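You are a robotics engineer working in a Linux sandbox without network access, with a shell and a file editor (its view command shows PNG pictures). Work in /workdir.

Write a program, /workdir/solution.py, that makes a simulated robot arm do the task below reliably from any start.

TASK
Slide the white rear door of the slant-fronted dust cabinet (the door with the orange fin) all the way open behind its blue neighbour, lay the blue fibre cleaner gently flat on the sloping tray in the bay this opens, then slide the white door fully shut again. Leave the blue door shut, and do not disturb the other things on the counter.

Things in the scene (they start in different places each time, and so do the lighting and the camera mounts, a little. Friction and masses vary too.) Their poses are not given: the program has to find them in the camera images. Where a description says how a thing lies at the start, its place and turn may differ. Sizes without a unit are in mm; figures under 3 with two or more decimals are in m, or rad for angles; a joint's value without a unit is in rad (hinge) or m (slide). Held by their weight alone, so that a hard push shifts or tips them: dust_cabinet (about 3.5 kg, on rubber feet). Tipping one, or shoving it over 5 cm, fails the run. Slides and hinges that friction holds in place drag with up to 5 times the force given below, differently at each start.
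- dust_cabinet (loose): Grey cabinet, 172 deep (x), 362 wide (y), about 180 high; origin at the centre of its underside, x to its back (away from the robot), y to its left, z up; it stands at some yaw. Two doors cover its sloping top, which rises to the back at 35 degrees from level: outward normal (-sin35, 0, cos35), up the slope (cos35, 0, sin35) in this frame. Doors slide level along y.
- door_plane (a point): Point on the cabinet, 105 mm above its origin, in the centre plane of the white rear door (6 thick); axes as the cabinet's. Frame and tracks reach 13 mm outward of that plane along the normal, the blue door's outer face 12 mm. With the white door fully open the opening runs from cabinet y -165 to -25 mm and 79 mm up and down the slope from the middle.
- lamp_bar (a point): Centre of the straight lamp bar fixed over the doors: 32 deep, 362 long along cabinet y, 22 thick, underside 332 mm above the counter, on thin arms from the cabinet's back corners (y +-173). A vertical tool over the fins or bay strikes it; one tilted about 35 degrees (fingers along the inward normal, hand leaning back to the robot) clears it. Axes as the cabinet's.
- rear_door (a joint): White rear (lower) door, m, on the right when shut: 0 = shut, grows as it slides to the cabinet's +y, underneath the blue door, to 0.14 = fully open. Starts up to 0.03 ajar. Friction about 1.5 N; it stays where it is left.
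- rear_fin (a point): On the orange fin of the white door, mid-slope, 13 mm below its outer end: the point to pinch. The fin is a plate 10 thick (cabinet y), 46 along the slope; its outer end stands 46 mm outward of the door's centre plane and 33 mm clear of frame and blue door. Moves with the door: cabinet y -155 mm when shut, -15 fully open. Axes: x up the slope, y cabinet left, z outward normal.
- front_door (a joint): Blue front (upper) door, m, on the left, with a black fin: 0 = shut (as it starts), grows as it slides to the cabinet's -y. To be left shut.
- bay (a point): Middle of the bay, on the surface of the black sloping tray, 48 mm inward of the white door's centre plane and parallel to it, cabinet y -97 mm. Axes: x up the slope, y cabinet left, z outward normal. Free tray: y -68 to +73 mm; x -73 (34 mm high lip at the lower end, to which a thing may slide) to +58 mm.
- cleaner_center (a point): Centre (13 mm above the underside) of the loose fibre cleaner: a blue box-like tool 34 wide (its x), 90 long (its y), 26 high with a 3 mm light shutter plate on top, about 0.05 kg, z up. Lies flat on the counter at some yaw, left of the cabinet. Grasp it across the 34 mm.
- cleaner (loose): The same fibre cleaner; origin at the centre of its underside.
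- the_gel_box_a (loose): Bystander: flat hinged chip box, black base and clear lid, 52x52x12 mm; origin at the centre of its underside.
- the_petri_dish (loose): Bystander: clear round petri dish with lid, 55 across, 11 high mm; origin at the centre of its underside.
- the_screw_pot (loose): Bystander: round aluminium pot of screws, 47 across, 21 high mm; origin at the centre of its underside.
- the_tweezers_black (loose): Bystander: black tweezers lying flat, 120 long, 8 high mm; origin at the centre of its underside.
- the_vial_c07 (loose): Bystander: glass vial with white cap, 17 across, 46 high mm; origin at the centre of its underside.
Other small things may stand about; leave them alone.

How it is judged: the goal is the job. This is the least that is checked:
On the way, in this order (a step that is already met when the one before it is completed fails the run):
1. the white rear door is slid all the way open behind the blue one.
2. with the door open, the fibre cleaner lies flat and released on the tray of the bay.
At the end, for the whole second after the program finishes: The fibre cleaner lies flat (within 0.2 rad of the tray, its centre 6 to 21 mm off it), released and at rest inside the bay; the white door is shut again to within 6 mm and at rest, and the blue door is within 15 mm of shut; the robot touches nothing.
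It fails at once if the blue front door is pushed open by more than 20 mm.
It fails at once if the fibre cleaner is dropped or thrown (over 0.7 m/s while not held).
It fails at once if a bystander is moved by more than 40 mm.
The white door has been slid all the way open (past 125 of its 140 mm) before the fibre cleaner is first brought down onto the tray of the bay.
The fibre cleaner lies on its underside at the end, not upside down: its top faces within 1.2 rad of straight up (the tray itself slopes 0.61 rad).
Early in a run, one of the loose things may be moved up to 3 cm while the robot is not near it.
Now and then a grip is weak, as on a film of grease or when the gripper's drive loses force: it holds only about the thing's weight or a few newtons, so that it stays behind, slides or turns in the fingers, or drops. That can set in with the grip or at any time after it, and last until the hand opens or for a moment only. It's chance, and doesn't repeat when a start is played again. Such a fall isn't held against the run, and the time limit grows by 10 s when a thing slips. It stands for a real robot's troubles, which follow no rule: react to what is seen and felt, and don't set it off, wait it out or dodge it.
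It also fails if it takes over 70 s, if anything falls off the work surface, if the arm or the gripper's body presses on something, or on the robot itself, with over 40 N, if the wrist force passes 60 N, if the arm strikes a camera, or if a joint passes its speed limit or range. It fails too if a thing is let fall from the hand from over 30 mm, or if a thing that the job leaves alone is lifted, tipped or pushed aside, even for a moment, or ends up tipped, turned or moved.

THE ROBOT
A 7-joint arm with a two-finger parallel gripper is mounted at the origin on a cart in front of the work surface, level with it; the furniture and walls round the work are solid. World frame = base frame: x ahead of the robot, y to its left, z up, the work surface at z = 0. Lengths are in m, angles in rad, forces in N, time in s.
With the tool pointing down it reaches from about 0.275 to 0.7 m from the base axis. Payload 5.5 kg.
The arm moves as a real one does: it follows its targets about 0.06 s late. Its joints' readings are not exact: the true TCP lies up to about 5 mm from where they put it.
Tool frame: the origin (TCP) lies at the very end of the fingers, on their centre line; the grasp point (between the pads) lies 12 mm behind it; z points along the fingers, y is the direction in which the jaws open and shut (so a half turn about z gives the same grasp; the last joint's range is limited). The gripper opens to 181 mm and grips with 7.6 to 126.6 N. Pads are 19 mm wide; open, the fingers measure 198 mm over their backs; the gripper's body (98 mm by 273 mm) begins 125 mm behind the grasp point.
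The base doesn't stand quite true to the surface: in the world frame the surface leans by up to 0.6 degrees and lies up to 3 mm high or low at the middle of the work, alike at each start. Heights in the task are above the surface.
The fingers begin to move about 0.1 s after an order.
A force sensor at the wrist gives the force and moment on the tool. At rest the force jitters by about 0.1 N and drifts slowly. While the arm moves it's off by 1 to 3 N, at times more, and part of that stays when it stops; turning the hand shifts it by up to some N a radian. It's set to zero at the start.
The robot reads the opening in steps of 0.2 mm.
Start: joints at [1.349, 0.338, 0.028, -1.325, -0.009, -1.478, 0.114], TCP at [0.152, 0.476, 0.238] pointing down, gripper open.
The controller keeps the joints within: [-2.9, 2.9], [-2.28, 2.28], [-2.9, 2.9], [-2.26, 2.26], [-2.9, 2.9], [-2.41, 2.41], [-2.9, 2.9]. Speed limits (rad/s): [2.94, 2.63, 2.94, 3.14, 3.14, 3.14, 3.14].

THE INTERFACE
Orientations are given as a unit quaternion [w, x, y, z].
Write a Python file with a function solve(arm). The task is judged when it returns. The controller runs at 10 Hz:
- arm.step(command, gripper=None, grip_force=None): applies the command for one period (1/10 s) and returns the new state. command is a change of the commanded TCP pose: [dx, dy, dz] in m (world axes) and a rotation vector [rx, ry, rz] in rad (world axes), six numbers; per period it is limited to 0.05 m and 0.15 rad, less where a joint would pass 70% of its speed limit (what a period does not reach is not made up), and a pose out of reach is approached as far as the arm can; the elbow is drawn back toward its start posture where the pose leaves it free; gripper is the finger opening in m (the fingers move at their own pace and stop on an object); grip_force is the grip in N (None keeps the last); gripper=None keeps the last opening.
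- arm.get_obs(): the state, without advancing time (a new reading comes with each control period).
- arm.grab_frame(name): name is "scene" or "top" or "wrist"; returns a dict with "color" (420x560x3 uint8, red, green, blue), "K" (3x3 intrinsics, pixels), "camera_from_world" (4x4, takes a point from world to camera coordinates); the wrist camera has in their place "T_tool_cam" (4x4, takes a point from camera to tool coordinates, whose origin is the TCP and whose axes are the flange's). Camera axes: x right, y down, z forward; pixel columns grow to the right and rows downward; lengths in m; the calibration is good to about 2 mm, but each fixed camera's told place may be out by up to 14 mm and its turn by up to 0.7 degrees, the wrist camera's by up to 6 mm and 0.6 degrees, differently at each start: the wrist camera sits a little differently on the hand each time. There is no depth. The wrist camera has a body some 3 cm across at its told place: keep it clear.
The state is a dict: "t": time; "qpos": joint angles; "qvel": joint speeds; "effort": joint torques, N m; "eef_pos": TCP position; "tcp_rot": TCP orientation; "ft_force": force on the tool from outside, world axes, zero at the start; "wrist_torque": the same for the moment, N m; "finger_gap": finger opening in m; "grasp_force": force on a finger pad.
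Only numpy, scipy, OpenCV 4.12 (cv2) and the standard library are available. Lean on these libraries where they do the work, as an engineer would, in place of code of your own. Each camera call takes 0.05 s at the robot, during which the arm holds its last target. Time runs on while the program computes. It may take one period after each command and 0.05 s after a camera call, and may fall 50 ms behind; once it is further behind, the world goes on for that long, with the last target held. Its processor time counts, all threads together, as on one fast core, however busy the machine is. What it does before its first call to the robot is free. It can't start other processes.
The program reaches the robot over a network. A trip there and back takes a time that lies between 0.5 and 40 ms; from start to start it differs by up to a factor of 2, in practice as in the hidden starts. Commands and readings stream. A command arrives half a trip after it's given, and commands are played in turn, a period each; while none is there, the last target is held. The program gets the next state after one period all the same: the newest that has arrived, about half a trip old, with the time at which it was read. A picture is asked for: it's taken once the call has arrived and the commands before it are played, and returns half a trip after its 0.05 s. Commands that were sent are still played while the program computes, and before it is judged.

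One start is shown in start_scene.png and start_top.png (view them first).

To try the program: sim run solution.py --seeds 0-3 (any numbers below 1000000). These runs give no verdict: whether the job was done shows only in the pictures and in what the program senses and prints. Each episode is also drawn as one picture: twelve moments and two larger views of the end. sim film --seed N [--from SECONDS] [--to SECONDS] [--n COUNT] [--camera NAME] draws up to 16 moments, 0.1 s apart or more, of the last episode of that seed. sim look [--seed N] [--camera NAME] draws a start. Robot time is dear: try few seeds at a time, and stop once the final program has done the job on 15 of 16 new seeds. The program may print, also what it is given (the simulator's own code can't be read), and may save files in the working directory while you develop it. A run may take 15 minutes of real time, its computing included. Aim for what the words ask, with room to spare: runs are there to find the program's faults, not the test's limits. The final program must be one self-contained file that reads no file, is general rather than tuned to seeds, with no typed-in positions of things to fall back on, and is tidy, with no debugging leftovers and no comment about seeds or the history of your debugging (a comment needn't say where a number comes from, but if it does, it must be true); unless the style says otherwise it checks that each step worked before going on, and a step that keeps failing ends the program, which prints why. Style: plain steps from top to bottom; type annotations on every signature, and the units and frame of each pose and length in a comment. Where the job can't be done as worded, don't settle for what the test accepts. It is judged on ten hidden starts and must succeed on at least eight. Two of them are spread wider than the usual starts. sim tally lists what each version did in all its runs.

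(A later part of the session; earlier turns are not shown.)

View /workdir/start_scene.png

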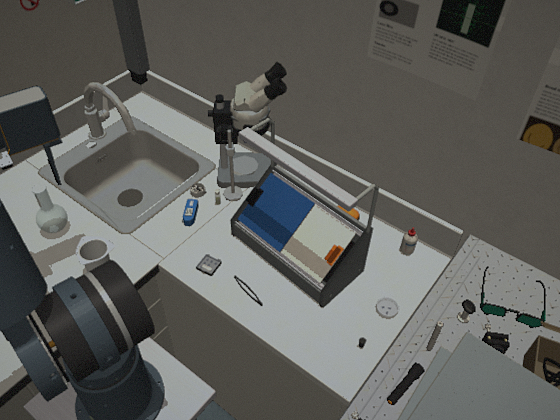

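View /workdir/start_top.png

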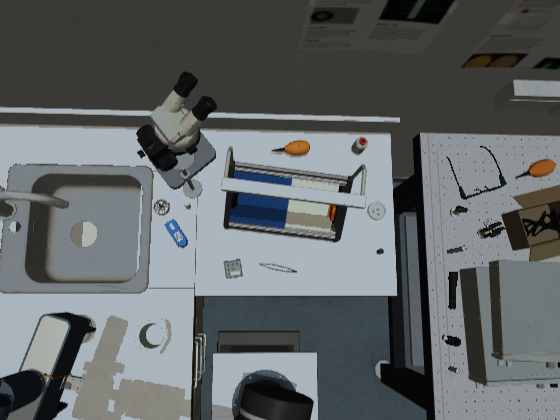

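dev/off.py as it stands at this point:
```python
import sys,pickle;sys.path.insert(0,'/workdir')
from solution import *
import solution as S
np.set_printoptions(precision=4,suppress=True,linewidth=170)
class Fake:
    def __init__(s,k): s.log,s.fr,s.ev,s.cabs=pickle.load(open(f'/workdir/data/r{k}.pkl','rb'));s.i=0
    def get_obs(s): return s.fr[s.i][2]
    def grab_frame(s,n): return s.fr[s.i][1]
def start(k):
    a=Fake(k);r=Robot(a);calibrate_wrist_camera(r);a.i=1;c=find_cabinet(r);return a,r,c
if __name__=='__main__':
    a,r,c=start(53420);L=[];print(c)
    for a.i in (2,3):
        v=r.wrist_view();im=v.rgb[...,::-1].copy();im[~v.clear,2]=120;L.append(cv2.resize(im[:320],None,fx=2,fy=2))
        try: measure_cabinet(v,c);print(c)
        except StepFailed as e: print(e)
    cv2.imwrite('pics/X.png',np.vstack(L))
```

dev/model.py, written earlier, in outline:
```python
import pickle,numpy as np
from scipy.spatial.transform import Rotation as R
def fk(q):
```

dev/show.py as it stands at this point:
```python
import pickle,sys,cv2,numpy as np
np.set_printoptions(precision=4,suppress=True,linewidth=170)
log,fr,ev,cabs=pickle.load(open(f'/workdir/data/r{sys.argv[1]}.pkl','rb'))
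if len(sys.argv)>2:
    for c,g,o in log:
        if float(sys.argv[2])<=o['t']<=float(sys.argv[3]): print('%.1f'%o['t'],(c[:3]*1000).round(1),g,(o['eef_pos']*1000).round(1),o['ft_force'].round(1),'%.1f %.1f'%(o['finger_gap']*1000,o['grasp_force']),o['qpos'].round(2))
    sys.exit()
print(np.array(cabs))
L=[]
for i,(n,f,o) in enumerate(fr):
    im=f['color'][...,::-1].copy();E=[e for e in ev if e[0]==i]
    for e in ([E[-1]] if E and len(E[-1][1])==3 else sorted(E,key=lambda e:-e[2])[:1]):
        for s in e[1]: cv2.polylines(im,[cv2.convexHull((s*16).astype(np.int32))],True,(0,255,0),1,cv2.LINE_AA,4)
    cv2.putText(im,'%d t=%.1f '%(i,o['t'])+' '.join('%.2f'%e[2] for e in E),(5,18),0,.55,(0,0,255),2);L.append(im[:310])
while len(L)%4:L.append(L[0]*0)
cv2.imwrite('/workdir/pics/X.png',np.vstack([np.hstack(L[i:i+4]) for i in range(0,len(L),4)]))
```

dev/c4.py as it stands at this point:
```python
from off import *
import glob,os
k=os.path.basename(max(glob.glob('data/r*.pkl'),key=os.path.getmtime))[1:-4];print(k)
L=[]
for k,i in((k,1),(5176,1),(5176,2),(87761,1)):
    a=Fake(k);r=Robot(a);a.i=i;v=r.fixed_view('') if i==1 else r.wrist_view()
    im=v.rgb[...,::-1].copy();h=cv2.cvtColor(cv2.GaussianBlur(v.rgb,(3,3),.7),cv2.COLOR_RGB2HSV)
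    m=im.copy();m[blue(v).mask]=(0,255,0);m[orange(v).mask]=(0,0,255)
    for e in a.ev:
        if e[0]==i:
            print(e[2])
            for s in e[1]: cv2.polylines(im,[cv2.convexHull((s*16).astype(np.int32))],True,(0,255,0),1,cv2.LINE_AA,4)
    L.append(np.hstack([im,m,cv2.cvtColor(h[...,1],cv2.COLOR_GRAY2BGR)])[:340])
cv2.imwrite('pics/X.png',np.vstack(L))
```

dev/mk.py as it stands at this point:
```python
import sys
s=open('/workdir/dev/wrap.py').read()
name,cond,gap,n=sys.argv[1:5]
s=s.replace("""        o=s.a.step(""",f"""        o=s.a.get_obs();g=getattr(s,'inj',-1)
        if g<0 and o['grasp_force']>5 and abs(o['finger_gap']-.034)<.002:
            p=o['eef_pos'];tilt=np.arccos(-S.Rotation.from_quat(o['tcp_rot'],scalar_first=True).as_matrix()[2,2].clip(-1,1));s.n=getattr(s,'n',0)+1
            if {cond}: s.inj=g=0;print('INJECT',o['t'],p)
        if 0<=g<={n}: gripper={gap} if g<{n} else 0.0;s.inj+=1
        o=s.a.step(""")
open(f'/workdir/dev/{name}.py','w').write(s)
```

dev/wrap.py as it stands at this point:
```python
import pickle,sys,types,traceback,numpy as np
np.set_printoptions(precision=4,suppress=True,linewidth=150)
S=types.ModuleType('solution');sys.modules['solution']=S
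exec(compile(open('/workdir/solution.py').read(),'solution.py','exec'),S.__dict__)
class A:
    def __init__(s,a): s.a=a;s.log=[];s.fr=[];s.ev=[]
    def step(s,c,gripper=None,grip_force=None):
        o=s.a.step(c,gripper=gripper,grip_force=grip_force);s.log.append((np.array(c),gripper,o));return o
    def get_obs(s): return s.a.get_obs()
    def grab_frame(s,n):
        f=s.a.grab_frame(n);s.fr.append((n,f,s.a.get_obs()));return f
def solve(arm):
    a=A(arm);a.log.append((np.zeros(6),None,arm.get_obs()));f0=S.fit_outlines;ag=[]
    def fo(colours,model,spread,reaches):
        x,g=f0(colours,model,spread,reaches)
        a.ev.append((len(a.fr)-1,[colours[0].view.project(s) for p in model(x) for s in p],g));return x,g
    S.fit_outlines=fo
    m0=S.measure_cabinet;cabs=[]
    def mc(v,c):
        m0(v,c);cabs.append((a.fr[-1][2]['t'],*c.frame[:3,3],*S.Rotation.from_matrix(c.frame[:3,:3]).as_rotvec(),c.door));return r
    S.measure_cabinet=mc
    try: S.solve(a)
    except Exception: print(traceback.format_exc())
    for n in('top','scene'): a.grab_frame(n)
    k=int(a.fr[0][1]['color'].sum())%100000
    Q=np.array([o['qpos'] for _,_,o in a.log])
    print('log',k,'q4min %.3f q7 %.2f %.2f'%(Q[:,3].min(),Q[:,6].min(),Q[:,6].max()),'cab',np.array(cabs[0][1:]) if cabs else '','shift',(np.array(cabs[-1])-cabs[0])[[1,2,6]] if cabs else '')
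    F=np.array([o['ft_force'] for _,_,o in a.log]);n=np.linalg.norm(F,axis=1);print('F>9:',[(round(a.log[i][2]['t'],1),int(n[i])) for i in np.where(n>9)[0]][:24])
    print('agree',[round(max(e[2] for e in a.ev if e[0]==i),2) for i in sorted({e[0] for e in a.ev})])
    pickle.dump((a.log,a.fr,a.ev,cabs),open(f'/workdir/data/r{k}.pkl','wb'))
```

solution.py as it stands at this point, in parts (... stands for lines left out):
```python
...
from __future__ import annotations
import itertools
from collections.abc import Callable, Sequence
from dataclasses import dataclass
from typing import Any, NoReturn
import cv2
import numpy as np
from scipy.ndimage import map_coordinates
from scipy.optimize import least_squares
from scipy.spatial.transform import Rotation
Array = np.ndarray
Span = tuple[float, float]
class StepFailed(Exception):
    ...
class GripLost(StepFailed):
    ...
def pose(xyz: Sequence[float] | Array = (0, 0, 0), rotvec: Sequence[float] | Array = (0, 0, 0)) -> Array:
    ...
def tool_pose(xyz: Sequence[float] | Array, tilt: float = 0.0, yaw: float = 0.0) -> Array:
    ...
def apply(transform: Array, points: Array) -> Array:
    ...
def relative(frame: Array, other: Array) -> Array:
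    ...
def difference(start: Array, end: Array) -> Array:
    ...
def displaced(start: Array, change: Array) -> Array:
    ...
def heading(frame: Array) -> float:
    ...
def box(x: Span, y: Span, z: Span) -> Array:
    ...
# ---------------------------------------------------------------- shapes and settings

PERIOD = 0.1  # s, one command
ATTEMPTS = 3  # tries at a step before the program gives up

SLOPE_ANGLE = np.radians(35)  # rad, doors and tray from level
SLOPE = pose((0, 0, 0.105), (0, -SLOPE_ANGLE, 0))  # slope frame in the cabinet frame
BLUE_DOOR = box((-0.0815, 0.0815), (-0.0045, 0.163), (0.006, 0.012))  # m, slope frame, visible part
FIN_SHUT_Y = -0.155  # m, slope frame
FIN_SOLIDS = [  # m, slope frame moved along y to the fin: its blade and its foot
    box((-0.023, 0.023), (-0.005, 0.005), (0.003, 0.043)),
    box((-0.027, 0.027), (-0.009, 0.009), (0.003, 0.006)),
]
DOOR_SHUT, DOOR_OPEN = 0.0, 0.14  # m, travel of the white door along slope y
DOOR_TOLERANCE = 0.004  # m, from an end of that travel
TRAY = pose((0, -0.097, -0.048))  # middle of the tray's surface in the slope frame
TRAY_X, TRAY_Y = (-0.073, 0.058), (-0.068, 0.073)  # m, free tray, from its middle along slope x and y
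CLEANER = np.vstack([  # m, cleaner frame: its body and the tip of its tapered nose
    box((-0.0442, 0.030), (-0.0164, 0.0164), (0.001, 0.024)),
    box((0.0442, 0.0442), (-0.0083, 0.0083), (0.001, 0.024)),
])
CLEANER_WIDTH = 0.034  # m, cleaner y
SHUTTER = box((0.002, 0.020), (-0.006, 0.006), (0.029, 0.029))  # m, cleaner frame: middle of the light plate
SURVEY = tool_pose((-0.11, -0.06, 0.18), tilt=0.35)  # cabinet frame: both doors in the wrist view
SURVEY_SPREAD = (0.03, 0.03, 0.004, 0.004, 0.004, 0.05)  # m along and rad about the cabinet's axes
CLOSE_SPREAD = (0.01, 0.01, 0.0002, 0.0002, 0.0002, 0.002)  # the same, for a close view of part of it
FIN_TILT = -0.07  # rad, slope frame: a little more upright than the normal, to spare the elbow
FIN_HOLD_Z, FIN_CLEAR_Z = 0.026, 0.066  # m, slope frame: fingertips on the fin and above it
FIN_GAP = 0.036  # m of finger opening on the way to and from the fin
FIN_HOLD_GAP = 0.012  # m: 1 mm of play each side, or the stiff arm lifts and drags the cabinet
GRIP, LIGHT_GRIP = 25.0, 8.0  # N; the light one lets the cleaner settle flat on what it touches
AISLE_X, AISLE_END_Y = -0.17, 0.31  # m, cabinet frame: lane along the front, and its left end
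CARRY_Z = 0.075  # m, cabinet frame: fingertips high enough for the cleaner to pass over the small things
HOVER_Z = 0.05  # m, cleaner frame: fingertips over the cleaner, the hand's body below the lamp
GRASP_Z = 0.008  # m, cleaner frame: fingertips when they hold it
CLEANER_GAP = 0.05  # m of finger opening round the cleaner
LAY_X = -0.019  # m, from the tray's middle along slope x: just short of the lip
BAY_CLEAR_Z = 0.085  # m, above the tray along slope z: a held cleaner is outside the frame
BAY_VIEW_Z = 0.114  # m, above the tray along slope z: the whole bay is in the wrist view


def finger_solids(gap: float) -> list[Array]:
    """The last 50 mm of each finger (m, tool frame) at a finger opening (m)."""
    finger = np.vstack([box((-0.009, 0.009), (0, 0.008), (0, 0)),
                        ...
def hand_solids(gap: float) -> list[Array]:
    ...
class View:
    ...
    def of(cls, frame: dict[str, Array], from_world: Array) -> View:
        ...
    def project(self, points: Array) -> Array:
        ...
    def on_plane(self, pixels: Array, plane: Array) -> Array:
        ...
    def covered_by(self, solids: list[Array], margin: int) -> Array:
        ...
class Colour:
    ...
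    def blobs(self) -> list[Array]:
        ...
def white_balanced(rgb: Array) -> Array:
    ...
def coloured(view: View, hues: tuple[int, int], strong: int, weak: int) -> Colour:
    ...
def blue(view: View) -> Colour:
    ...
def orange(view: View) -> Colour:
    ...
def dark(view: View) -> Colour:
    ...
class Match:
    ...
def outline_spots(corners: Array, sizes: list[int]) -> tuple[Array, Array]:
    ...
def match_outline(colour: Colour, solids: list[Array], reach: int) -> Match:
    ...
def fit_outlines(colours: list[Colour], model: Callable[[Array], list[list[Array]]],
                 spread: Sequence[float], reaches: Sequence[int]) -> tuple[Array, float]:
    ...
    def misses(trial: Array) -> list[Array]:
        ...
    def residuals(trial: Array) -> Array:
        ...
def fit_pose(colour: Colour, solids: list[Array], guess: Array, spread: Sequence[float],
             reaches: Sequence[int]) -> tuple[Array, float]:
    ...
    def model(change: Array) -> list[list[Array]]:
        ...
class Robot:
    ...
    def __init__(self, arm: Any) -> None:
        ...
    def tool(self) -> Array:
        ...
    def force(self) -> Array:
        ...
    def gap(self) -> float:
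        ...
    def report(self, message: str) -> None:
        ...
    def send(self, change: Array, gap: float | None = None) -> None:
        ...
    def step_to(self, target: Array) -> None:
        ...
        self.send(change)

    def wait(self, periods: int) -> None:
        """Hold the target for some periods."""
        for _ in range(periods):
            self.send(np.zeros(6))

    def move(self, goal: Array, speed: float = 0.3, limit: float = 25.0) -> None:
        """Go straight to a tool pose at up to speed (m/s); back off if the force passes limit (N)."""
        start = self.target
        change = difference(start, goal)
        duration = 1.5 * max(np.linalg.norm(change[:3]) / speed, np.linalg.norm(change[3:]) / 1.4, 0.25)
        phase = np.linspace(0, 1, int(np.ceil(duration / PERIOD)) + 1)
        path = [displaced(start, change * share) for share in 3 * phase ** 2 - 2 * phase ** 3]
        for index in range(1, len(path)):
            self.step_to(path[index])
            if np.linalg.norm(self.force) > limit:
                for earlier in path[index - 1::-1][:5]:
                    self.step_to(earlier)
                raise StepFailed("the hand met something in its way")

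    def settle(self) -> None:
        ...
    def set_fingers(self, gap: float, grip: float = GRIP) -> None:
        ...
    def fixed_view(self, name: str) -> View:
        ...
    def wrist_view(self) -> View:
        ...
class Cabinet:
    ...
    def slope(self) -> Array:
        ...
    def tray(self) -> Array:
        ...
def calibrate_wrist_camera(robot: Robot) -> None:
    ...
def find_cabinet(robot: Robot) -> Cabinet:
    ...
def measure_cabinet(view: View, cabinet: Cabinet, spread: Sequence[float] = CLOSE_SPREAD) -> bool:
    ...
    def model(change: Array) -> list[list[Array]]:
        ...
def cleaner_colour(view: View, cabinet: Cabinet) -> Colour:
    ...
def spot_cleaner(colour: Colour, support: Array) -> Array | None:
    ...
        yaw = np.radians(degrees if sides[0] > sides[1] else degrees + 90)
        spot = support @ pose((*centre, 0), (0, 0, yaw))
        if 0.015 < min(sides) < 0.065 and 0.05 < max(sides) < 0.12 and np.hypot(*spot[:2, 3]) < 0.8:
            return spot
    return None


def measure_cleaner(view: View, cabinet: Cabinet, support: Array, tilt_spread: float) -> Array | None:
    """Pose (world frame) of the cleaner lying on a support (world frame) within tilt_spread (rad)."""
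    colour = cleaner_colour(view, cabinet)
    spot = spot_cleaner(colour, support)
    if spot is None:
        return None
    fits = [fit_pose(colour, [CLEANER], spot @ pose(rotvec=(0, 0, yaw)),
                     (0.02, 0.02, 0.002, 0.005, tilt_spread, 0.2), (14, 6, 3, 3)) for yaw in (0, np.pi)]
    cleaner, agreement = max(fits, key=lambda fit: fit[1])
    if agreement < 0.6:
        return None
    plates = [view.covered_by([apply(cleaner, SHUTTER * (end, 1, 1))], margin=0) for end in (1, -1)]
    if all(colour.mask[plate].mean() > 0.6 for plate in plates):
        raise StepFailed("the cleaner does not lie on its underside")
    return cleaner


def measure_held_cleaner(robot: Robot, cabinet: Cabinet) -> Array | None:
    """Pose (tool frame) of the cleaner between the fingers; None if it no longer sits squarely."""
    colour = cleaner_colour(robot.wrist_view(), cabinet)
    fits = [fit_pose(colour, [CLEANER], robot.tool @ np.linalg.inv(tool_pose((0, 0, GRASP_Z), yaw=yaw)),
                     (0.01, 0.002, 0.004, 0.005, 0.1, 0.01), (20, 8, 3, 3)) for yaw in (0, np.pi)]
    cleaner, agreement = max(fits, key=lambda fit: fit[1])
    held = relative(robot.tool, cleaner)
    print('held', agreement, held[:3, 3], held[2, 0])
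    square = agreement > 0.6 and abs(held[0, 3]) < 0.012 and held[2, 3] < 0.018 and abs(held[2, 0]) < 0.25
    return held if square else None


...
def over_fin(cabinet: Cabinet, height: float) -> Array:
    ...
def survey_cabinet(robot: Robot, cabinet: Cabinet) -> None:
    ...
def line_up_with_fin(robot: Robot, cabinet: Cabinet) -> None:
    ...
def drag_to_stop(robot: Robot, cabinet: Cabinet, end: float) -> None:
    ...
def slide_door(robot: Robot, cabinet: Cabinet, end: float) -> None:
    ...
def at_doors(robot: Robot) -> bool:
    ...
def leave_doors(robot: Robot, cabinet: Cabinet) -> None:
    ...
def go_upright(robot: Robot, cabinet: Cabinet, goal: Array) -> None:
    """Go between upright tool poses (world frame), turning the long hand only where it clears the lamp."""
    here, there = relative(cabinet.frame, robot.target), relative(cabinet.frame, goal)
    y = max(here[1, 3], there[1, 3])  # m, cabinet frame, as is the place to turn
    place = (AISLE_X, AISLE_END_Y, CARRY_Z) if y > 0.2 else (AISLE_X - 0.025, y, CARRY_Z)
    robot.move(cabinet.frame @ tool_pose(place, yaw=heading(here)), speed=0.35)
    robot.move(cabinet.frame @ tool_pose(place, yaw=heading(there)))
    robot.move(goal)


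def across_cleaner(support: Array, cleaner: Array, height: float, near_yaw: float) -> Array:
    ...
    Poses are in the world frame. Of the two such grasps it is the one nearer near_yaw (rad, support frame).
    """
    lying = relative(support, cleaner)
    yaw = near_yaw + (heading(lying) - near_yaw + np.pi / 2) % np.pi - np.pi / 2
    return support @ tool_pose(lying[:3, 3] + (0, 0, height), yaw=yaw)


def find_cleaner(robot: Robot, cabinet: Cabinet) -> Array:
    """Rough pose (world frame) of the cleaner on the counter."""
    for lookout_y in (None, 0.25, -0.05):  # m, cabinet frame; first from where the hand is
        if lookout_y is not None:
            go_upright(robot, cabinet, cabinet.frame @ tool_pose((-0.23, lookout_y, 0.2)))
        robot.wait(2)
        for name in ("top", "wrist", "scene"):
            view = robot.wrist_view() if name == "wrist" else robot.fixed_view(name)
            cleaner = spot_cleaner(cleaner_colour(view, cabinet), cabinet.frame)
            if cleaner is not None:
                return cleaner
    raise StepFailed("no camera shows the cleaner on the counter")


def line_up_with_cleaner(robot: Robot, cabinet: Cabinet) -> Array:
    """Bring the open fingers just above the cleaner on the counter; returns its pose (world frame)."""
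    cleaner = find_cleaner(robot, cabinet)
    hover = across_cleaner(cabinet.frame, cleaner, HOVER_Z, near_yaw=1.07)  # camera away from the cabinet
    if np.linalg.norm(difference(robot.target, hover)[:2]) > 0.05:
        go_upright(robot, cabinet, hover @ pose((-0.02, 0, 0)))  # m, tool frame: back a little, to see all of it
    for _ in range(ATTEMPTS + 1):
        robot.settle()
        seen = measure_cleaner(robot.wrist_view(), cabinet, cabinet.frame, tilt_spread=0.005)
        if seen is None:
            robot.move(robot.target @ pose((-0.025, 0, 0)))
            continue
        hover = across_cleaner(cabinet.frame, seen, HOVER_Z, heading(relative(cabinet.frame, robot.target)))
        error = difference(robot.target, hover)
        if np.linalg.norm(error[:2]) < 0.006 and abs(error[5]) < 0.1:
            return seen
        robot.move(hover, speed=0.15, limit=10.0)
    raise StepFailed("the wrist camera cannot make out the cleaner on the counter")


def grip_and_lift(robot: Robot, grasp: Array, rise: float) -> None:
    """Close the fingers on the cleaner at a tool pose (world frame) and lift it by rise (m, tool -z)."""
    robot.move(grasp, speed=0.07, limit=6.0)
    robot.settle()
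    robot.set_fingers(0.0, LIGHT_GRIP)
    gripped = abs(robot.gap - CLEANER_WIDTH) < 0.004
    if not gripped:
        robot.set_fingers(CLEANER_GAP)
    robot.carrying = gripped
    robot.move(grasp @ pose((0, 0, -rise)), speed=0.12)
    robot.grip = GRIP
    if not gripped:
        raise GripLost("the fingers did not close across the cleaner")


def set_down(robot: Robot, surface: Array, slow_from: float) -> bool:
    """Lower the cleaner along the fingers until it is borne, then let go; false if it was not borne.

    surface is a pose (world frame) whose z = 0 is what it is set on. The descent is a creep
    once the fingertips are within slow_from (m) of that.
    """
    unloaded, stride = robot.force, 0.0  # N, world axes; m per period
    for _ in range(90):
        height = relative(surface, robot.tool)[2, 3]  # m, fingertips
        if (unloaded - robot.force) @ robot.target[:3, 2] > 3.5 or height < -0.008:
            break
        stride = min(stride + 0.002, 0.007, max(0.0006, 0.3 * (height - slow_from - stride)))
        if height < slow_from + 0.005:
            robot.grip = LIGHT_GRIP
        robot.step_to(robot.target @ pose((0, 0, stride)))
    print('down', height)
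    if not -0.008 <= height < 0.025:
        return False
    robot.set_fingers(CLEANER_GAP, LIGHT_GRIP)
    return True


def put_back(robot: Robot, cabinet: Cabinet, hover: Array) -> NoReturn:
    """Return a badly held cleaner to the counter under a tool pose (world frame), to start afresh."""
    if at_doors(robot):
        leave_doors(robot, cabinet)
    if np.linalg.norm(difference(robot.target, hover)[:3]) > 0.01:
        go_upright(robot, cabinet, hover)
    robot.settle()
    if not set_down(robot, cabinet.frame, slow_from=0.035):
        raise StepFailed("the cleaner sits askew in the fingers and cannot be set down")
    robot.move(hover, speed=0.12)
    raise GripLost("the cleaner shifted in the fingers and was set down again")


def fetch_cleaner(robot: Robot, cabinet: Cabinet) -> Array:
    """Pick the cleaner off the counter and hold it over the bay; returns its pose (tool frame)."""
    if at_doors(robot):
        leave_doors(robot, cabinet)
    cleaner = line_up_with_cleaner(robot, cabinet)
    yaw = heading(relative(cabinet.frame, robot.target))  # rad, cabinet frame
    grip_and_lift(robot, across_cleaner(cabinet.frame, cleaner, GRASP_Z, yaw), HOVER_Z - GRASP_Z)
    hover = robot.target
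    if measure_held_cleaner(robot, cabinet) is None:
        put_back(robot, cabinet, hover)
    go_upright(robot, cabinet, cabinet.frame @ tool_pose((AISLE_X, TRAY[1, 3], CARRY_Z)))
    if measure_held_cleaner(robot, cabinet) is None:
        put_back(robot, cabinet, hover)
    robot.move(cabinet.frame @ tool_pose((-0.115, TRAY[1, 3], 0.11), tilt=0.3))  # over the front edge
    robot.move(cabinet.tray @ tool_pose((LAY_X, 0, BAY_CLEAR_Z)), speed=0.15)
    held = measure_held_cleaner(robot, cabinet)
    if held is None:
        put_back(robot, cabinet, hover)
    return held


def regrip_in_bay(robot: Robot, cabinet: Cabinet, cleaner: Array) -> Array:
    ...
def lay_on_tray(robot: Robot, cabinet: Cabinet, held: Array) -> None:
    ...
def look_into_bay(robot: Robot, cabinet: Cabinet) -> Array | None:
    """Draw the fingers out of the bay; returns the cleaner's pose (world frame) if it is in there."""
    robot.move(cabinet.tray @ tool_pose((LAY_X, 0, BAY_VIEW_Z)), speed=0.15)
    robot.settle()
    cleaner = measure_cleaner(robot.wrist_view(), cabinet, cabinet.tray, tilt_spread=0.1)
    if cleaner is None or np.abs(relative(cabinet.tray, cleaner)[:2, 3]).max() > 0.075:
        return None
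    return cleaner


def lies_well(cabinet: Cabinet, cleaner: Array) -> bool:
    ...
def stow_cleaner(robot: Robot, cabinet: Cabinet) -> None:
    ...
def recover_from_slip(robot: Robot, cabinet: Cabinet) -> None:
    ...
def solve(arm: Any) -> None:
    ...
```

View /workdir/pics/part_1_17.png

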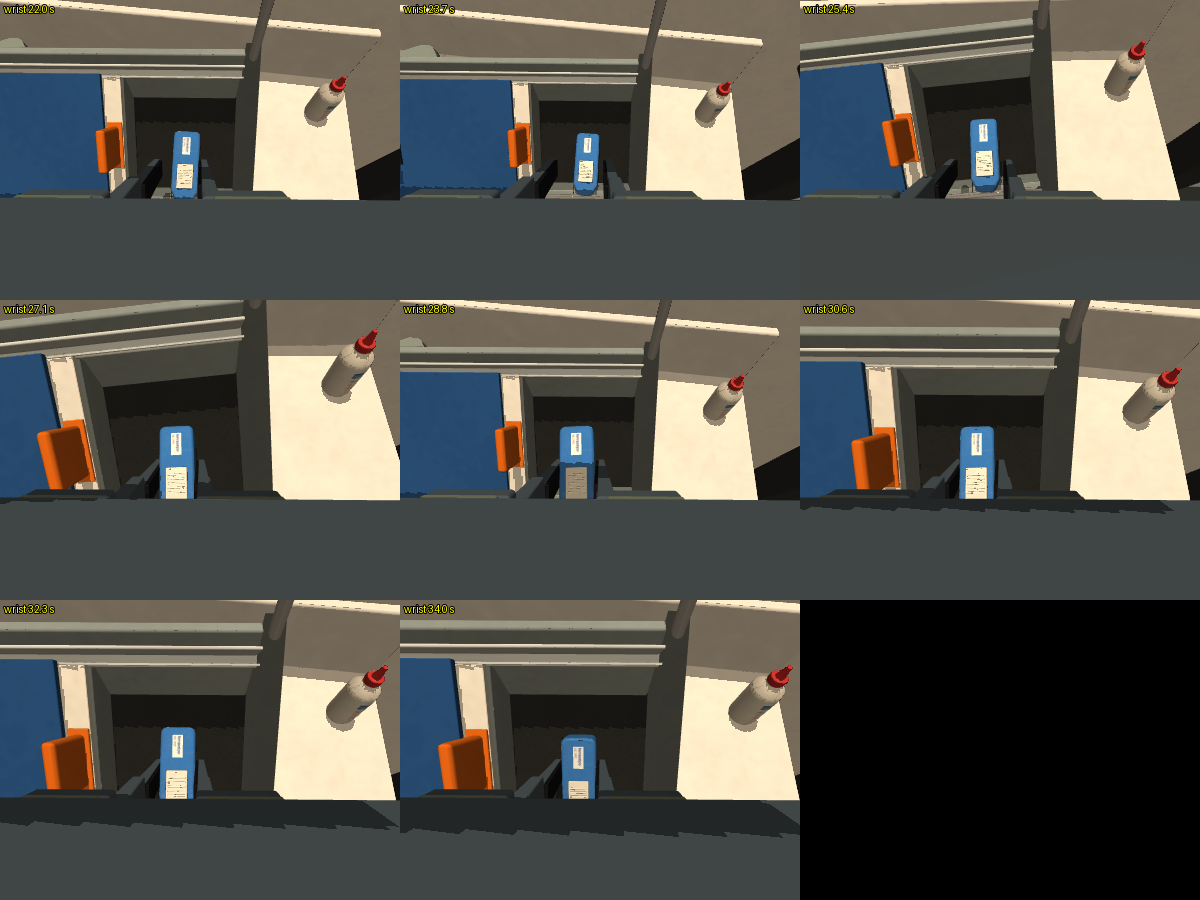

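```bash
cd /workdir; python3 - <<'E'
s=open('solution.py').read()
def rep(a,b):
    global s
    assert s.count(a)==1,a
    s=s.replace(a,b)
rep('''back off if the force passes limit (N)."""
        start = self.target
''','''back off if the force grows by limit (N)."""
        start, allowed = self.target, np.linalg.norm(self.force) + limit
''')
rep("np.linalg.norm(self.force) > limit","np.linalg.norm(self.force) > allowed")
rep("limit: float = 25.0","limit: float = 20.0")
rep('''    robot.set_fingers(CLEANER_GAP, LIGHT_GRIP)
    return True
''','''    for _ in range(ATTEMPTS + 1):  # fingertips that press on the surface cannot open
        robot.step_to(robot.target @ pose((0, 0, -0.0007)))
        robot.set_fingers(CLEANER_GAP, LIGHT_GRIP)
        if robot.gap > CLEANER_GAP - 0.004:
            return True
    raise StepFailed("the fingers do not open")
''')
rep("BAY_CLEAR_Z = 0.085","BAY_CLEAR_Z = 0.092")
rep("(-0.115, TRAY[1, 3], 0.11)","(-0.115, TRAY[1, 3], 0.115)")
i=s.index("def measure_cleaner");j=s.index("    plates = [")
s=s[:i]+'''def measure_cleaner(view: View, cabinet: Cabinet, support: Array) -> Array | None:
    """Pose (world frame) of the cleaner on a support (world frame), flat or with one end propped up."""
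    colour = cleaner_colour(view, cabinet)
    spot = spot_cleaner(colour, support)
    if spot is None:
        return None
    fits = []
    for pitch, yaw in itertools.product((0.0, -0.35, 0.35), (0, np.pi)):
        guess = spot @ pose((0, 0, 0.045 * abs(pitch)), (0, 0, yaw)) @ pose(rotvec=(0, pitch, 0))
        spread = (0.02, 0.02, 0.004, 0.02, 0.1, 0.2) if pitch else (0.02, 0.02, 0.002, 0.005, 0.01, 0.2)
        fits.append(fit_pose(colour, [CLEANER], guess, spread, (14, 6, 3, 3)))
        if fits[-1][1] > 0.92:
            break
    cleaner, agreement = max(fits, key=lambda fit: fit[1])
    if agreement < 0.6:
        return None
'''+s[j:]
rep("cabinet.frame, tilt_spread=0.005)","cabinet.frame)")
rep("cabinet.tray, tilt_spread=0.1)","cabinet.tray)")
rep('''    hover = across_cleaner(cabinet.frame, cleaner, HOVER_Z, near_yaw=1.07)  # camera away from the cabinet
''','''    beside = relative(cabinet.frame, cleaner)[1, 3] > CABINET_SIDE_Y
    near_yaw = 1.07 if beside else 0.0  # rad, cabinet frame: beside the cabinet, keep the camera away from it
    hover = across_cleaner(cabinet.frame, cleaner, HOVER_Z, near_yaw)
''')
rep("if y > 0.2 else","if y > CABINET_SIDE_Y else")
rep("BLUE_DOOR = box","CABINET_SIDE_Y = 0.181  # m, cabinet frame\nBLUE_DOOR = box")
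rep('''def put_back(robot: Robot, cabinet: Cabinet, hover: Array) -> NoReturn:
    """Return a badly held cleaner to the counter under a tool pose (world frame), to start afresh."""
''','''def put_back(robot: Robot, cabinet: Cabinet, hover: Array, hang: float = 0.03) -> NoReturn:
    """Return a badly held cleaner to the counter under a tool pose (world frame), to start afresh.

    hang is how far (m) it may reach below the fingertips.
    """
''')
rep("slow_from=0.035):\n        raise StepFailed(\"the cleaner sits askew in the fingers and cannot be set down\")","slow_from=hang + 0.003):\n        raise StepFailed(\"the badly held cleaner cannot be set down\")")
rep("the cleaner shifted in the fingers and was set down again","the cleaner was badly held and has been set down again")
rep('''    hover = robot.target
    if measure_held_cleaner(robot, cabinet) is None:
        put_back(robot, cabinet, hover)
''','''    hover = robot.target
    if measure_held_cleaner(robot, cabinet) is None:
        put_back(robot, cabinet, hover)
    if robot.state["grasp_force"] < GRIP / 2:
        put_back(robot, cabinet, hover, hang=0.018)
''')
rep('''    robot.grip = GRIP
    if not gripped:''','''    robot.grip = GRIP
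    robot.wait(2)
    if not gripped:''')
rep("abs(held[2, 0]) < 0.25","abs(held[2, 0]) < 0.3")
rep('''    print('held',''','''    print('held',''')
open('solution.py','w').write(s)
E
cat > dev/c6.py <<'E'
from off import *
import glob,time
fp=S.fit_pose;ag=[]
def f(*a):
    r=fp(*a);ag.append(round(r[1],2));return r
S.fit_pose=f
for p in sorted(glob.glob('data/r*.pkl')):
    a=Fake(p[6:-4]);r=Robot(a);calibrate_wrist_camera(r)
    for a.i,(n,fr,o) in enumerate(a.fr):
        cs=[c for c in a.cabs if c[0]<o['t']]
        if n!='wrist' or not cs or abs(o['finger_gap']-.05)>.002: continue
        c=Cabinet(pose(cs[-1][1:4],cs[-1][4:7]));v=r.wrist_view();sup=c.tray if r.tool[2,2]>-.95 else c.frame;ag.clear();t=time.time()
        x=measure_cleaner(v,c,sup);t=time.time()-t
        if x is None or max(ag[:2])<.97 or sup is not c.frame: print(p,a.i,ag,round(t,2),None if x is None else (relative(sup,x)[:3,3],relative(sup,x)[2,0].round(2)))
E
python3 dev/c6.py
```

```text
data/r1123.pkl 16 [1.0] 0.02 (array([-0.0277,  0.    ,  0.0029]), np.float64(-0.0))
data/r25704.pkl 13 [0.65, 0.4, 0.99] 0.06 (array([-0.0391, -0.0029,  0.0207]), np.float64(0.39))
data/r28007.pkl 11 [] 0.0 None
data/r31131.pkl 10 [1.0] 0.01 (array([-0.0277, -0.0003,  0.0022]), np.float64(-0.0))
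data/r33131.pkl 13 [1.0] 0.01 (array([-0.0283,  0.001 ,  0.0037]), np.float64(-0.0))
data/r35788.pkl 11 [0.75, 1.0] 0.04 (array([-0.0277,  0.0009,  0.0016]), np.float64(0.0))
data/r40974.pkl 7 [0.65, 0.91, 0.7, 0.91, 0.62, 0.9] 0.15 (array([-0.1879,  0.3405, -0.002 ]), np.float64(-0.0))
data/r40974.pkl 11 [0.74, 0.99] 0.04 (array([-0.0279,  0.0001,  0.0033]), np.float64(-0.0))
data/r42891.pkl 10 [0.99] 0.01 (array([-0.0274,  0.001 ,  0.0037]), np.float64(-0.0))
data/r43338.pkl 11 [0.7, 1.0] 0.02 (array([-0.0277,  0.0007,  0.0028]), np.float64(-0.0))
data/r45605.pkl 11 [0.99] 0.01 (array([-0.0277,  0.0004,  0.003 ]), np.float64(-0.0))
data/r47133.pkl 11 [0.99] 0.02 (array([-0.0275,  0.0001,  0.0031]), np.float64(-0.0))
data/r5176.pkl 10 [0.99] 0.01 (array([-0.0271,  0.0006,  0.0024]), np.float64(-0.0))
data/r53420.pkl 14 [0.76, 1.0] 0.02 (array([-0.0278, -0.    ,  0.0034]), np.float64(-0.0))
data/r61458.pkl 11 [0.74, 0.93] 0.02 (array([-0.1587,  0.0241, -0.004 ]), np.float64(0.0))
data/r61458.pkl 17 [0.74, 0.99] 0.04 (array([-0.0278, -0.0014,  0.003 ]), np.float64(-0.0))
data/r68023.pkl 11 [0.73, 1.0] 0.02 (array([-0.0189, -0.    ,  0.0039]), np.float64(-0.0))
data/r87761.pkl 11 [0.73, 1.0] 0.04 (array([-0.0281,  0.0001,  0.003 ]), np.float64(-0.0))
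```

```bash
cd /workdir; python3 - <<'E'
import re
s=open('solution.py').read()
def rep(a,b):
    global s
    assert s.count(a)==1,a
    s=s.replace(a,b)
s=re.sub(r"    print\('(held|stop|down|bay)'.*\n","",s)
rep("robot.target[:3, 2] > 3.5","robot.target[:3, 2] > 5.0")
rep("height < 0.025:","height < slow_from + 0.012:")
rep("CABINET_SIDE_Y = 0.181  # m, cabinet frame","CABINET_BACK_X, CABINET_SIDE_Y = 0.086, 0.181  # m, cabinet frame; front and right mirror them")
rep('''def find_cleaner(''','''def hand_meets_cabinet(cabinet: Cabinet, tool: Array) -> bool:
    """Whether the open fingers or the underside of the hand, at a tool pose (world frame), are in the cabinet."""
    underside = list(itertools.product(np.linspace(-0.025, 0.025, 5), np.linspace(-0.137, 0.137, 40), [-0.137]))
    hand = apply(relative(cabinet.frame, tool), np.vstack([underside, *finger_solids(CLEANER_GAP)]))
    x, y, z = apply(np.linalg.inv(SLOPE), hand).T  # m, slope frame
    over_body = (abs(hand[:, 0]) < CABINET_BACK_X + 0.003) & (abs(y) < CABINET_SIDE_Y + 0.003)
    over_fins = (abs(x) < 0.025) & ((abs(y + FIN_SHUT_Y) < 0.008) | (abs(y - FIN_SHUT_Y - cabinet.door) < 0.008))
    return bool((over_body & (z < np.where(over_fins, 0.05, 0.016))).any())


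def find_cleaner(''')
rep('''            if cleaner is not None:
                return cleaner
    raise StepFailed("no camera shows the cleaner on the counter")''','''            if cleaner is None:
                continue
            x, y = abs(relative(cabinet.frame, cleaner)[:2, 3])  # m, cabinet frame
            if x > CABINET_BACK_X or y > CABINET_SIDE_Y:
                return cleaner
    raise StepFailed("no camera shows the cleaner on the counter")''')
rep('''    grip_and_lift(robot, across_cleaner(cabinet.frame, cleaner, GRASP_Z, yaw), HOVER_Z - GRASP_Z)
''','''    grasp = across_cleaner(cabinet.frame, cleaner, GRASP_Z, yaw)
    if hand_meets_cabinet(cabinet, grasp):
        raise StepFailed("the cleaner lies too close to the cabinet for the hand")
    grip_and_lift(robot, grasp, HOVER_Z - GRASP_Z)
''')
open('solution.py','w').write(s)
s=open('dev/wrap.py').read()
s=s.replace("    try: S.solve(a)","""    l0=S.lies_well
    def lw(c,x):
        r=S.relative(c.tray,x);print('bay',r[:3,3],r[2,:2]);return l0(c,x)
    S.lies_well=lw
    g0=S.grip_and_lift
    def gl(r,g,h):
        print('grasp',g[:3,3],round(S.heading(g),2));g0(r,g,h)
    S.grip_and_lift=gl
    try: S.solve(a)""").replace("n>9","n>20")
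open('dev/wrap.py','w').write(s)
E
python3 dev/mk.py ie "s.n>24" 0.04 2; python3 dev/mk.py ic "tilt>0.55" 0.04 2; python3 dev/mk.py id "tilt>0.33" 0.04 2;python3 dev/mk.py ig "s.n>8" 0.0345 3
(sim run dev/ic.py --seeds 17; sim run dev/id.py --seeds 18;sim run dev/ie.py --seeds 19;  sim run dev/ig.py --seeds 20)
```

```text
seed 17: ran (26.12 s, 0.06 s of it while the program computed)
  peaks (forces smoothed over 0.04 s; joint_speed as a share of its limit): {'wrist_N': 12.36, 'joint_speed': 0.41}
  printed:
    10.8 s: the white door is 139.8 mm open
    grasp [0.4332 0.1646 0.006 ] -0.22
    INJECT 21.8917 [ 0.5873 -0.1567  0.1262]
    22.5 s: the cleaner slipped out of the fingers
    bay [-0.0633  0.0053  0.0273] [0.4698 0.0326]
    24.7 s: stopped: the cleaner lies badly in the bay, where the hand cannot get at it
    log 25704 q4min -1.922 q7 -1.05 0.80 cab [ 0.6256 -0.0551  0.0007  0.0022 -0.0016  0.1203  0.012 ] shift [-0.0011 -0.0001  0.0006]
    F>9: []
    agree [0.72, 0.92, 0.86, 0.92, 0.92, 1.0, 0.88, 1.0, 1.0, 0.95, 0.97, 0.92, 1.0]
seed 17 drawn, picture: /workdir/pics/film_31_17.png
1 run
seed 18: ran (32.22 s, 0.17 s of it while the program computed)
  peaks (forces smoothed over 0.04 s; joint_speed as a share of its limit): {'wrist_N': 15.06, 'joint_speed': 0.51}
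  printed:
    10.0 s: the white door is 140.3 mm open
    grasp [0.4197 0.1533 0.0083] 2.45
    INJECT 24.8917 [ 0.4851 -0.2042  0.1194]
    25.4 s: the cleaner slipped out of the fingers
    30.7 s: stopped: the cleaner does not lie on its underside
    log 28007 q4min -1.974 q7 -2.01 0.52 cab [ 0.588  -0.1003  0.0012  0.0057 -0.003   0.0562  0.0269] shift [-0.0015  0.001   0.0007]
    F>9: []
    agree [0.72, 0.92, 0.97, 0.92, 1.0, 0.89, 0.99, 0.99, 0.9, 0.92, 0.72, 0.66]
seed 18 drawn, picture: /workdir/pics/film_32_18.png
1 run
seed 19: ran (44.36 s)
  peaks (forces smoothed over 0.04 s; joint_speed as a share of its limit): {'wrist_N': 18.14, 'joint_speed': 0.48}
  printed:
    10.0 s: the white door is 139.7 mm open
    grasp [0.4299 0.1933 0.0063] 0.44
    INJECT 18.9917 [0.4384 0.2781 0.0752]
    19.5 s: the cleaner slipped out of the fingers
    grasp [0.4155 0.2469 0.0067] -0.21
    bay [-0.0289  0.001   0.0039] [-0.0022 -0.0036]
    35.7 s: the cleaner lies flat on the tray
    42.9 s: the white door is -1.3 mm open
    42.9 s: done
    log 63346 q4min -2.219 q7 -0.60 0.87 cab [ 0.569  -0.0383  0.0012  0.0072 -0.0058 -0.1362  0.0244] shift [-0.0026  0.0003  0.0037]
    F>9: []
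    agree [0.71, 0.92, 0.84, 0.91, 0.92, 1.0, 0.87, 1.0, 0.99, 0.97, 0.96, 0.99, 0.88, 0.91, 0.97, 1.0, 0.88, 1.0]
seed 19 drawn, picture: /workdir/pics/film_33_19.png
1 run
seed 20: ran (42.63 s)
  peaks (forces smoothed over 0.04 s; joint_speed as a share of its limit): {'wrist_N': 20.42, 'joint_speed': 0.43}
  printed:
    10.0 s: the white door is 140.4 mm open
    grasp [0.419  0.2654 0.0082] 0.62
    INJECT 17.1167 [0.4198 0.2661 0.052 ]
    17.8 s: the cleaner slipped out of the fingers
    grasp [0.4056 0.2872 0.0075] 0.59
    bay [-0.0277 -0.002   0.0033] [-0.0021 -0.0062]
    33.5 s: the cleaner lies flat on the tray
    41.2 s: the white door is 0.1 mm open
    41.2 s: done
    log 83109 q4min -2.028 q7 -1.18 0.60 cab [ 0.587  -0.0774  0.0006  0.006  -0.0009  0.0027  0.0047] shift [-0.0022 -0.0007  0.003 ]
    F>9: []
    agree [0.72, 0.92, 0.87, 0.92, 1.0, 0.88, 0.99, 1.0, 1.0, 1.0, 1.0, 1.0, 1.0, 0.97, 1.0, 0.88, 1.0]
seed 20 drawn, picture: /workdir/pics/film_34_20.png
1 run
```

```bash
cd /workdir; python3 - <<'E'
import pickle,cv2,numpy as np
L=[]
for k in (25704,28007):
    fr=pickle.load(open(f'data/r{k}.pkl','rb'))[1]
    L.append(np.hstack([cv2.resize(fr[-3][1]['color'][60:300,130:400,::-1],None,fx=3,fy=3),cv2.resize(fr[-1][1]['color'][130:370,160:430,::-1],None,fx=3,fy=3)]))
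cv2.imwrite('pics/X.png',np.vstack(L))
E
```

View /workdir/pics/X.png

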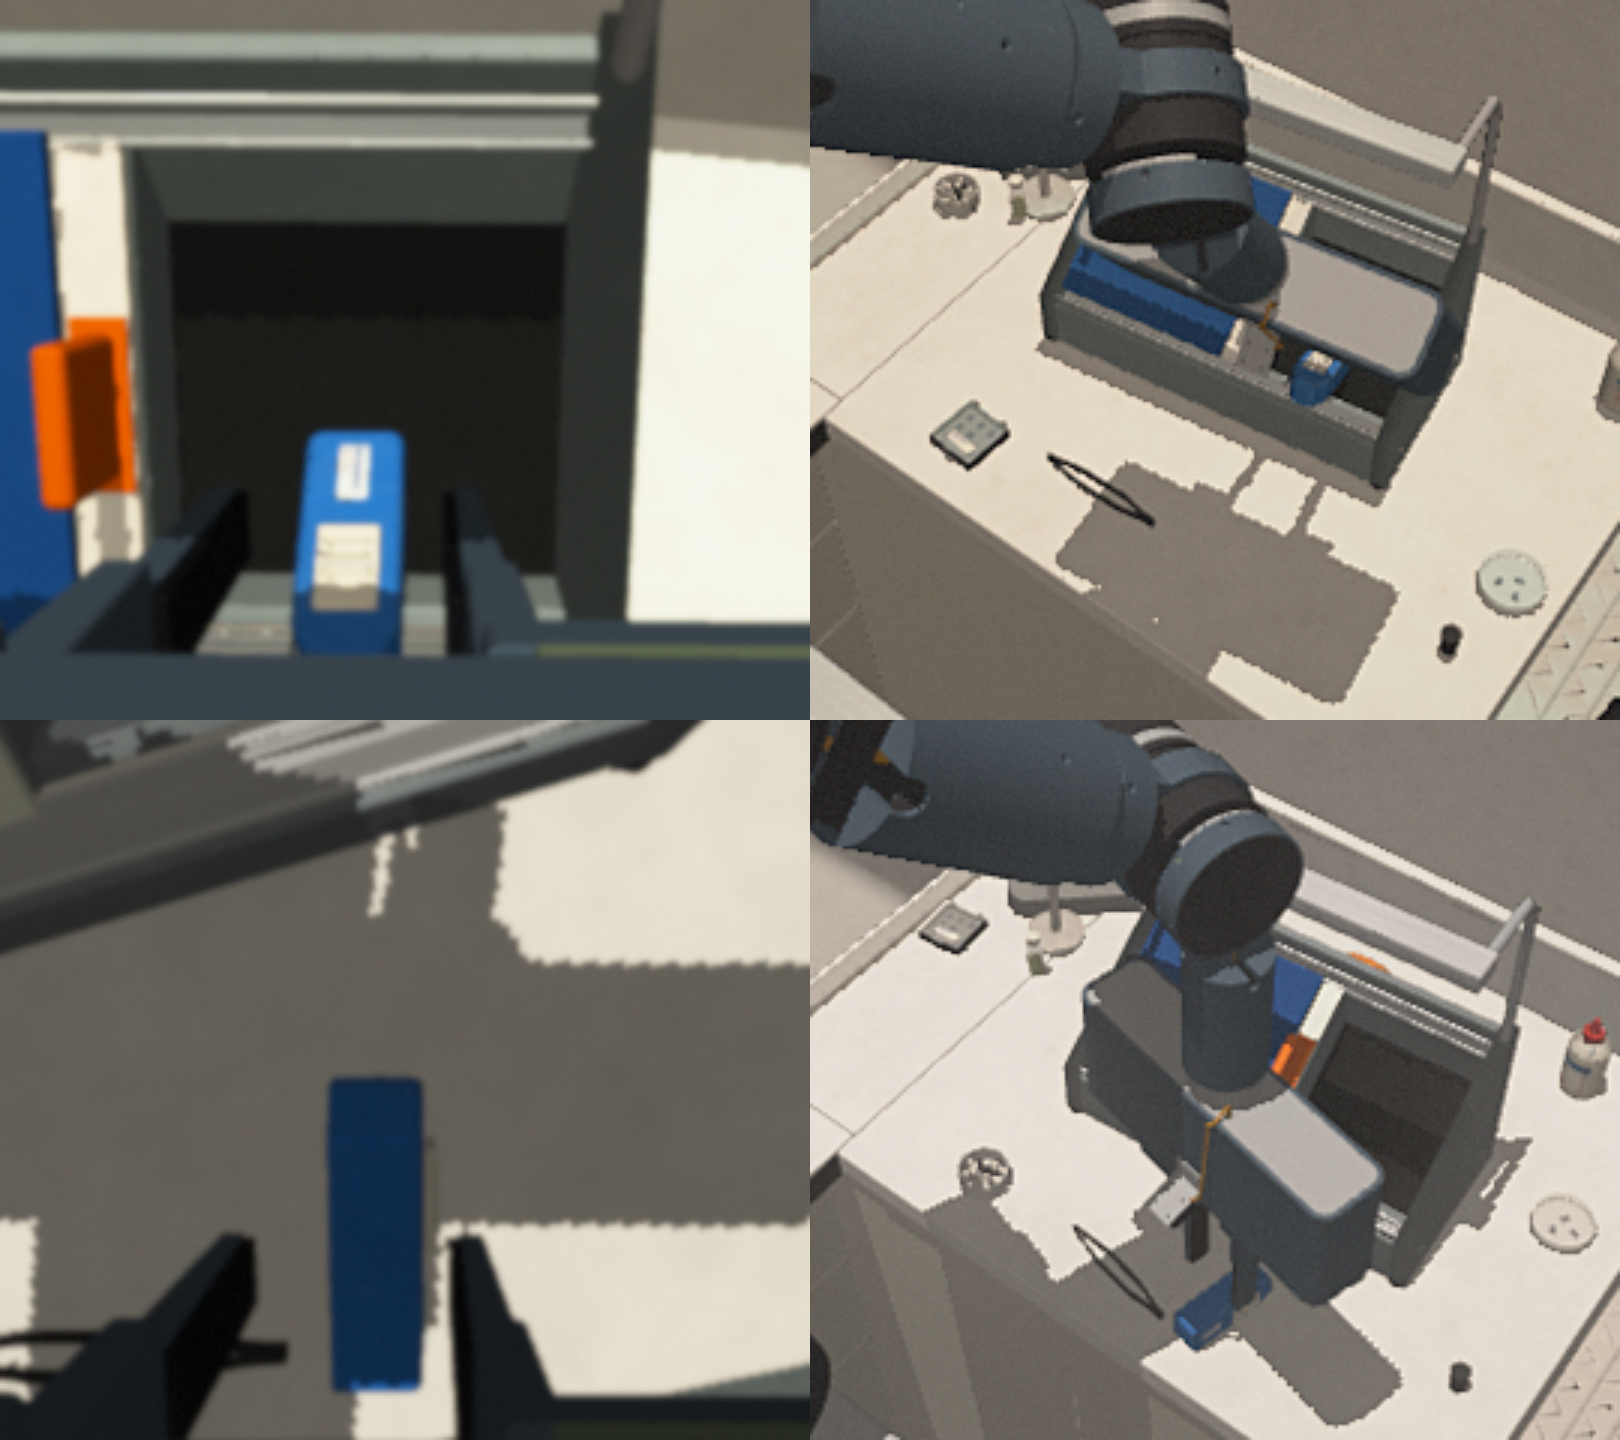

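```bash
cd /workdir; cat > dev/c7.py <<'E'
from off import *
from model import fk,LIM
def solveik(T,q3=0.):
    f=lambda x:(lambda p,r,J:np.r_[p-T[:3,3],Rotation.from_matrix(r@T[:3,:3].T).as_rotvec()])(*fk(np.r_[x[:2],q3,x[2:]]))
    x=least_squares(f,[0,.2,-2,.3,-.4,-.3]).x;return np.r_[x[:2],q3,x[2:]]
for x,y,w in[(.569,-.038,-.136),(.565,-.03,-.16),(.55,-.02,-.2),(.55,-.06,0),(.54,-.01,-.24),(.66,-.02,-.2),(.66,-.13,.22)]:
    c=Cabinet(pose((x,y,0),(0,0,w)),.14)
    print(x,y,w,*[solveik(T)[[3,5]].round(2) for T in (over_fin(c,.026),over_fin(c,.066),c.tray@tool_pose((-.021,0,.008)),c.tray@tool_pose((-.021,0,.11)),c.tray@tool_pose((-.021,0,.11),-.05),c.tray@tool_pose((-.008,0,.11)),c.frame@SURVEY)])
E
python3 dev/c7.py;  python3 dev/show.py 63346 27 42 | awk 'NR%6==0' | cut -c1-140
```

```text
0.569 -0.038 -0.136 [-2.25 -0.27] [-2.23 -0.39] [-2.19 -0.05] [-2.31 -0.24] [-2.25 -0.33] [-2.27 -0.27] [-2.05 -0.8 ]
0.565 -0.03 -0.16 [-2.27 -0.28] [-2.26 -0.4 ] [-2.26  0.02] [-2.37 -0.21] [-2.29 -0.31] [-2.33 -0.24] [-2.08 -0.8 ]
0.55 -0.02 -0.2 [-2.33 -0.29] [-2.3  -0.43] [-2.27  0.04] [-2.48 -0.18] [-2.38 -0.3 ] [-2.43 -0.22] [-2.12 -0.8 ]
0.55 -0.06 0 [-2.18 -0.33] [-2.18 -0.44] [-2.09 -0.28] [-2.16 -0.45] [-2.12 -0.49] [-2.13 -0.46] [-2.01 -0.83]
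0.54 -0.01 -0.24 [-2.36 -0.33] [-2.33 -0.46] [-2.29 -0.03] [-2.55 -0.2 ] [-2.44 -0.31] [-2.5  -0.23] [-2.16 -0.82]
0.66 -0.02 -0.2 [-2.01 -0.36] [-2.01 -0.45] [-2.14 -0.03] [-2.22 -0.19] [-2.11 -0.32] [-2.17 -0.23] [-1.86 -0.81]
0.66 -0.13 0.22 [-1.68 -0.64] [-1.69 -0.71] [-1.57 -0.6 ] [-1.62 -0.75] [-1.58 -0.78] [-1.59 -0.76] [-1.52 -1.01]
27.5 [ -3.7 -27.7  -0.2] None [421.5 147.8  76.1] [-0.   0.2 -1.3] 33.8 25.0 [ 0.53  0.38 -0.1  -1.78  0.05 -0.98  0.54]
28.1 [ -3.3 -24.6  -0.2] None [398.7 -19.2  74.9] [-0.1 -0.9 -1. ] 33.8 25.0 [ 0.24  0.31 -0.19 -1.89  0.08 -0.94  0.13]
28.7 [-0.4 -2.7 -0. ] None [ 385.4 -113.    73.9] [ 0.4 -1.1 -0.6] 33.8 25.0 [ 0.01  0.32 -0.22 -1.88  0.1  -0.94 -0.11]
29.4 [ 8.3 -1.1  1.7] None [ 451.1 -122.6  118. ] [ 0.9 -0.4  0.2] 33.8 25.0 [ 0.08  0.13 -0.27 -2.05  0.1  -0.63 -0.12]
30.0 [ 3.2 -0.4  0.7] None [ 512.6 -131.3  127.2] [ 0.  -0.5 -1.4] 33.8 25.0 [ 0.05  0.11 -0.25 -2.21  0.26 -0.23 -0.28]
30.6 [0. 0. 0.] None [ 513.2 -129.   127.3] [ 0.1  0.  -0.7] 33.8 25.0 [ 0.05  0.11 -0.24 -2.22  0.29 -0.21 -0.31]
31.2 [ 4.  -0.5 -5.7] None [ 523.2 -130.7  108.1] [-0.   0.3 -0.8] 33.8 25.0 [-0.04  0.15 -0.16 -2.22  0.39 -0.17 -0.42]
31.8 [ 3.  -0.4 -4.2] None [ 548.5 -133.9   74.8] [ 0.1  0.3 -1.6] 33.8 25.0 [-0.2   0.24  0.   -2.21  0.51 -0.09 -0.56]
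32.4 [ 0.5 -0.1 -0.8] None [ 557.5 -135.1   63.5] [-0.2 -0.2 -0.6] 33.8 8.0 [-0.24  0.27  0.06 -2.21  0.54 -0.05 -0.59]
33.0 [ 0.3 -0.  -0.5] None [ 559.7 -135.5   60.4] [ 0.3  0.2 -1.1] 33.8 8.0 [-0.26  0.28  0.07 -2.21  0.54 -0.05 -0.59]
33.6 [0. 0. 0.] 0.05 [ 561.2 -135.6   58.3] [-8.7  1.9 12.7] 34.1 8.0 [-0.26  0.28  0.08 -2.21  0.54 -0.04 -0.6 ]
34.2 [-6.9  0.8 10.4] None [ 547.2 -134.3   76.7] [ 1.2  0.3 -0.5] 49.9 0.0 [-0.18  0.24 -0.02 -2.21  0.52 -0.1  -0.56]
34.8 [-3.7  0.5  5.6] None [ 506.9 -129.1  142.3] [-0.4  0.6 -0.2] 49.9 0.0 [ 0.18  0.09 -0.36 -2.2   0.25 -0.25 -0.26]
35.4 [0. 0. 0.] None [ 502.7 -130.1  147.8] [ 0.  -0.4  0.1] 49.9 0.0 [ 0.21  0.07 -0.39 -2.2   0.21 -0.27 -0.21]
36.1 [ 5.1 15.4  2.3] None [ 502.4 -107.1  143.1] [-1.5 -0.  -2. ] 36.1 0.0 [ 0.34  0.09 -0.43 -2.2   0.06 -0.28  0.01]
36.7 [0. 0. 0.] None [524.2 -49.7 153.4] [-0.1  0.  -0.2] 36.1 0.0 [ 0.59  0.15 -0.5  -2.11 -0.13 -0.38  0.35]
37.4 [ 1.  -0.1 -1.4] None [529.1 -50.3 159.1] [ 0.3  0.4 -0.4] 36.1 0.0 [ 0.59  0.15 -0.5  -2.1  -0.13 -0.38  0.35]
38.0 [ 2.6 -0.4 -3.7] None [549.3 -53.4 129.5] [-0.  -0.1 -0.3] 36.1 0.0 [ 0.46  0.23 -0.42 -2.1  -0.04 -0.29  0.25]
38.6 [-0.5 -4.  -0. ] None [551.8 -56.  126.2] [-0.1  2.5  2.8] 12.1 1.6 [ 0.44  0.24 -0.41 -2.1  -0.02 -0.28  0.22]
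39.2 [-1.2 -8.9 -0.1] None [ 547.1 -103.9  127. ] [2.2 2.7 2.2] 12.1 1.7 [ 0.18  0.2  -0.28 -2.1   0.11 -0.31 -0.04]
39.8 [-1.1 -8.1 -0.1] None [ 539.4 -157.6  126.4] [ 2.1  3.6 -3.3] 12.1 1.7 [-0.1   0.18 -0.16 -2.06  0.29 -0.36 -0.36]
40.4 [-0.3 -1.9 -0. ] None [ 535.9 -182.1  126.9] [0.7 2.9 3.1] 12.1 1.6 [-0.21  0.19 -0.13 -2.04  0.36 -0.4  -0.5 ]
41.0 [-0.1 -1.  -0. ] None [ 534.2 -188.9  126. ] [2.5 3.3 2.8] 12.1 1.6 [-0.24  0.2  -0.13 -2.03  0.38 -0.41 -0.54]
41.6 [-0.1 -1.  -0. ] None [ 533.5 -193.5  125.7] [ 1.2 13.2  8.9] 12.1 6.6 [-0.26  0.2  -0.13 -2.02  0.4  -0.42 -0.57]
```

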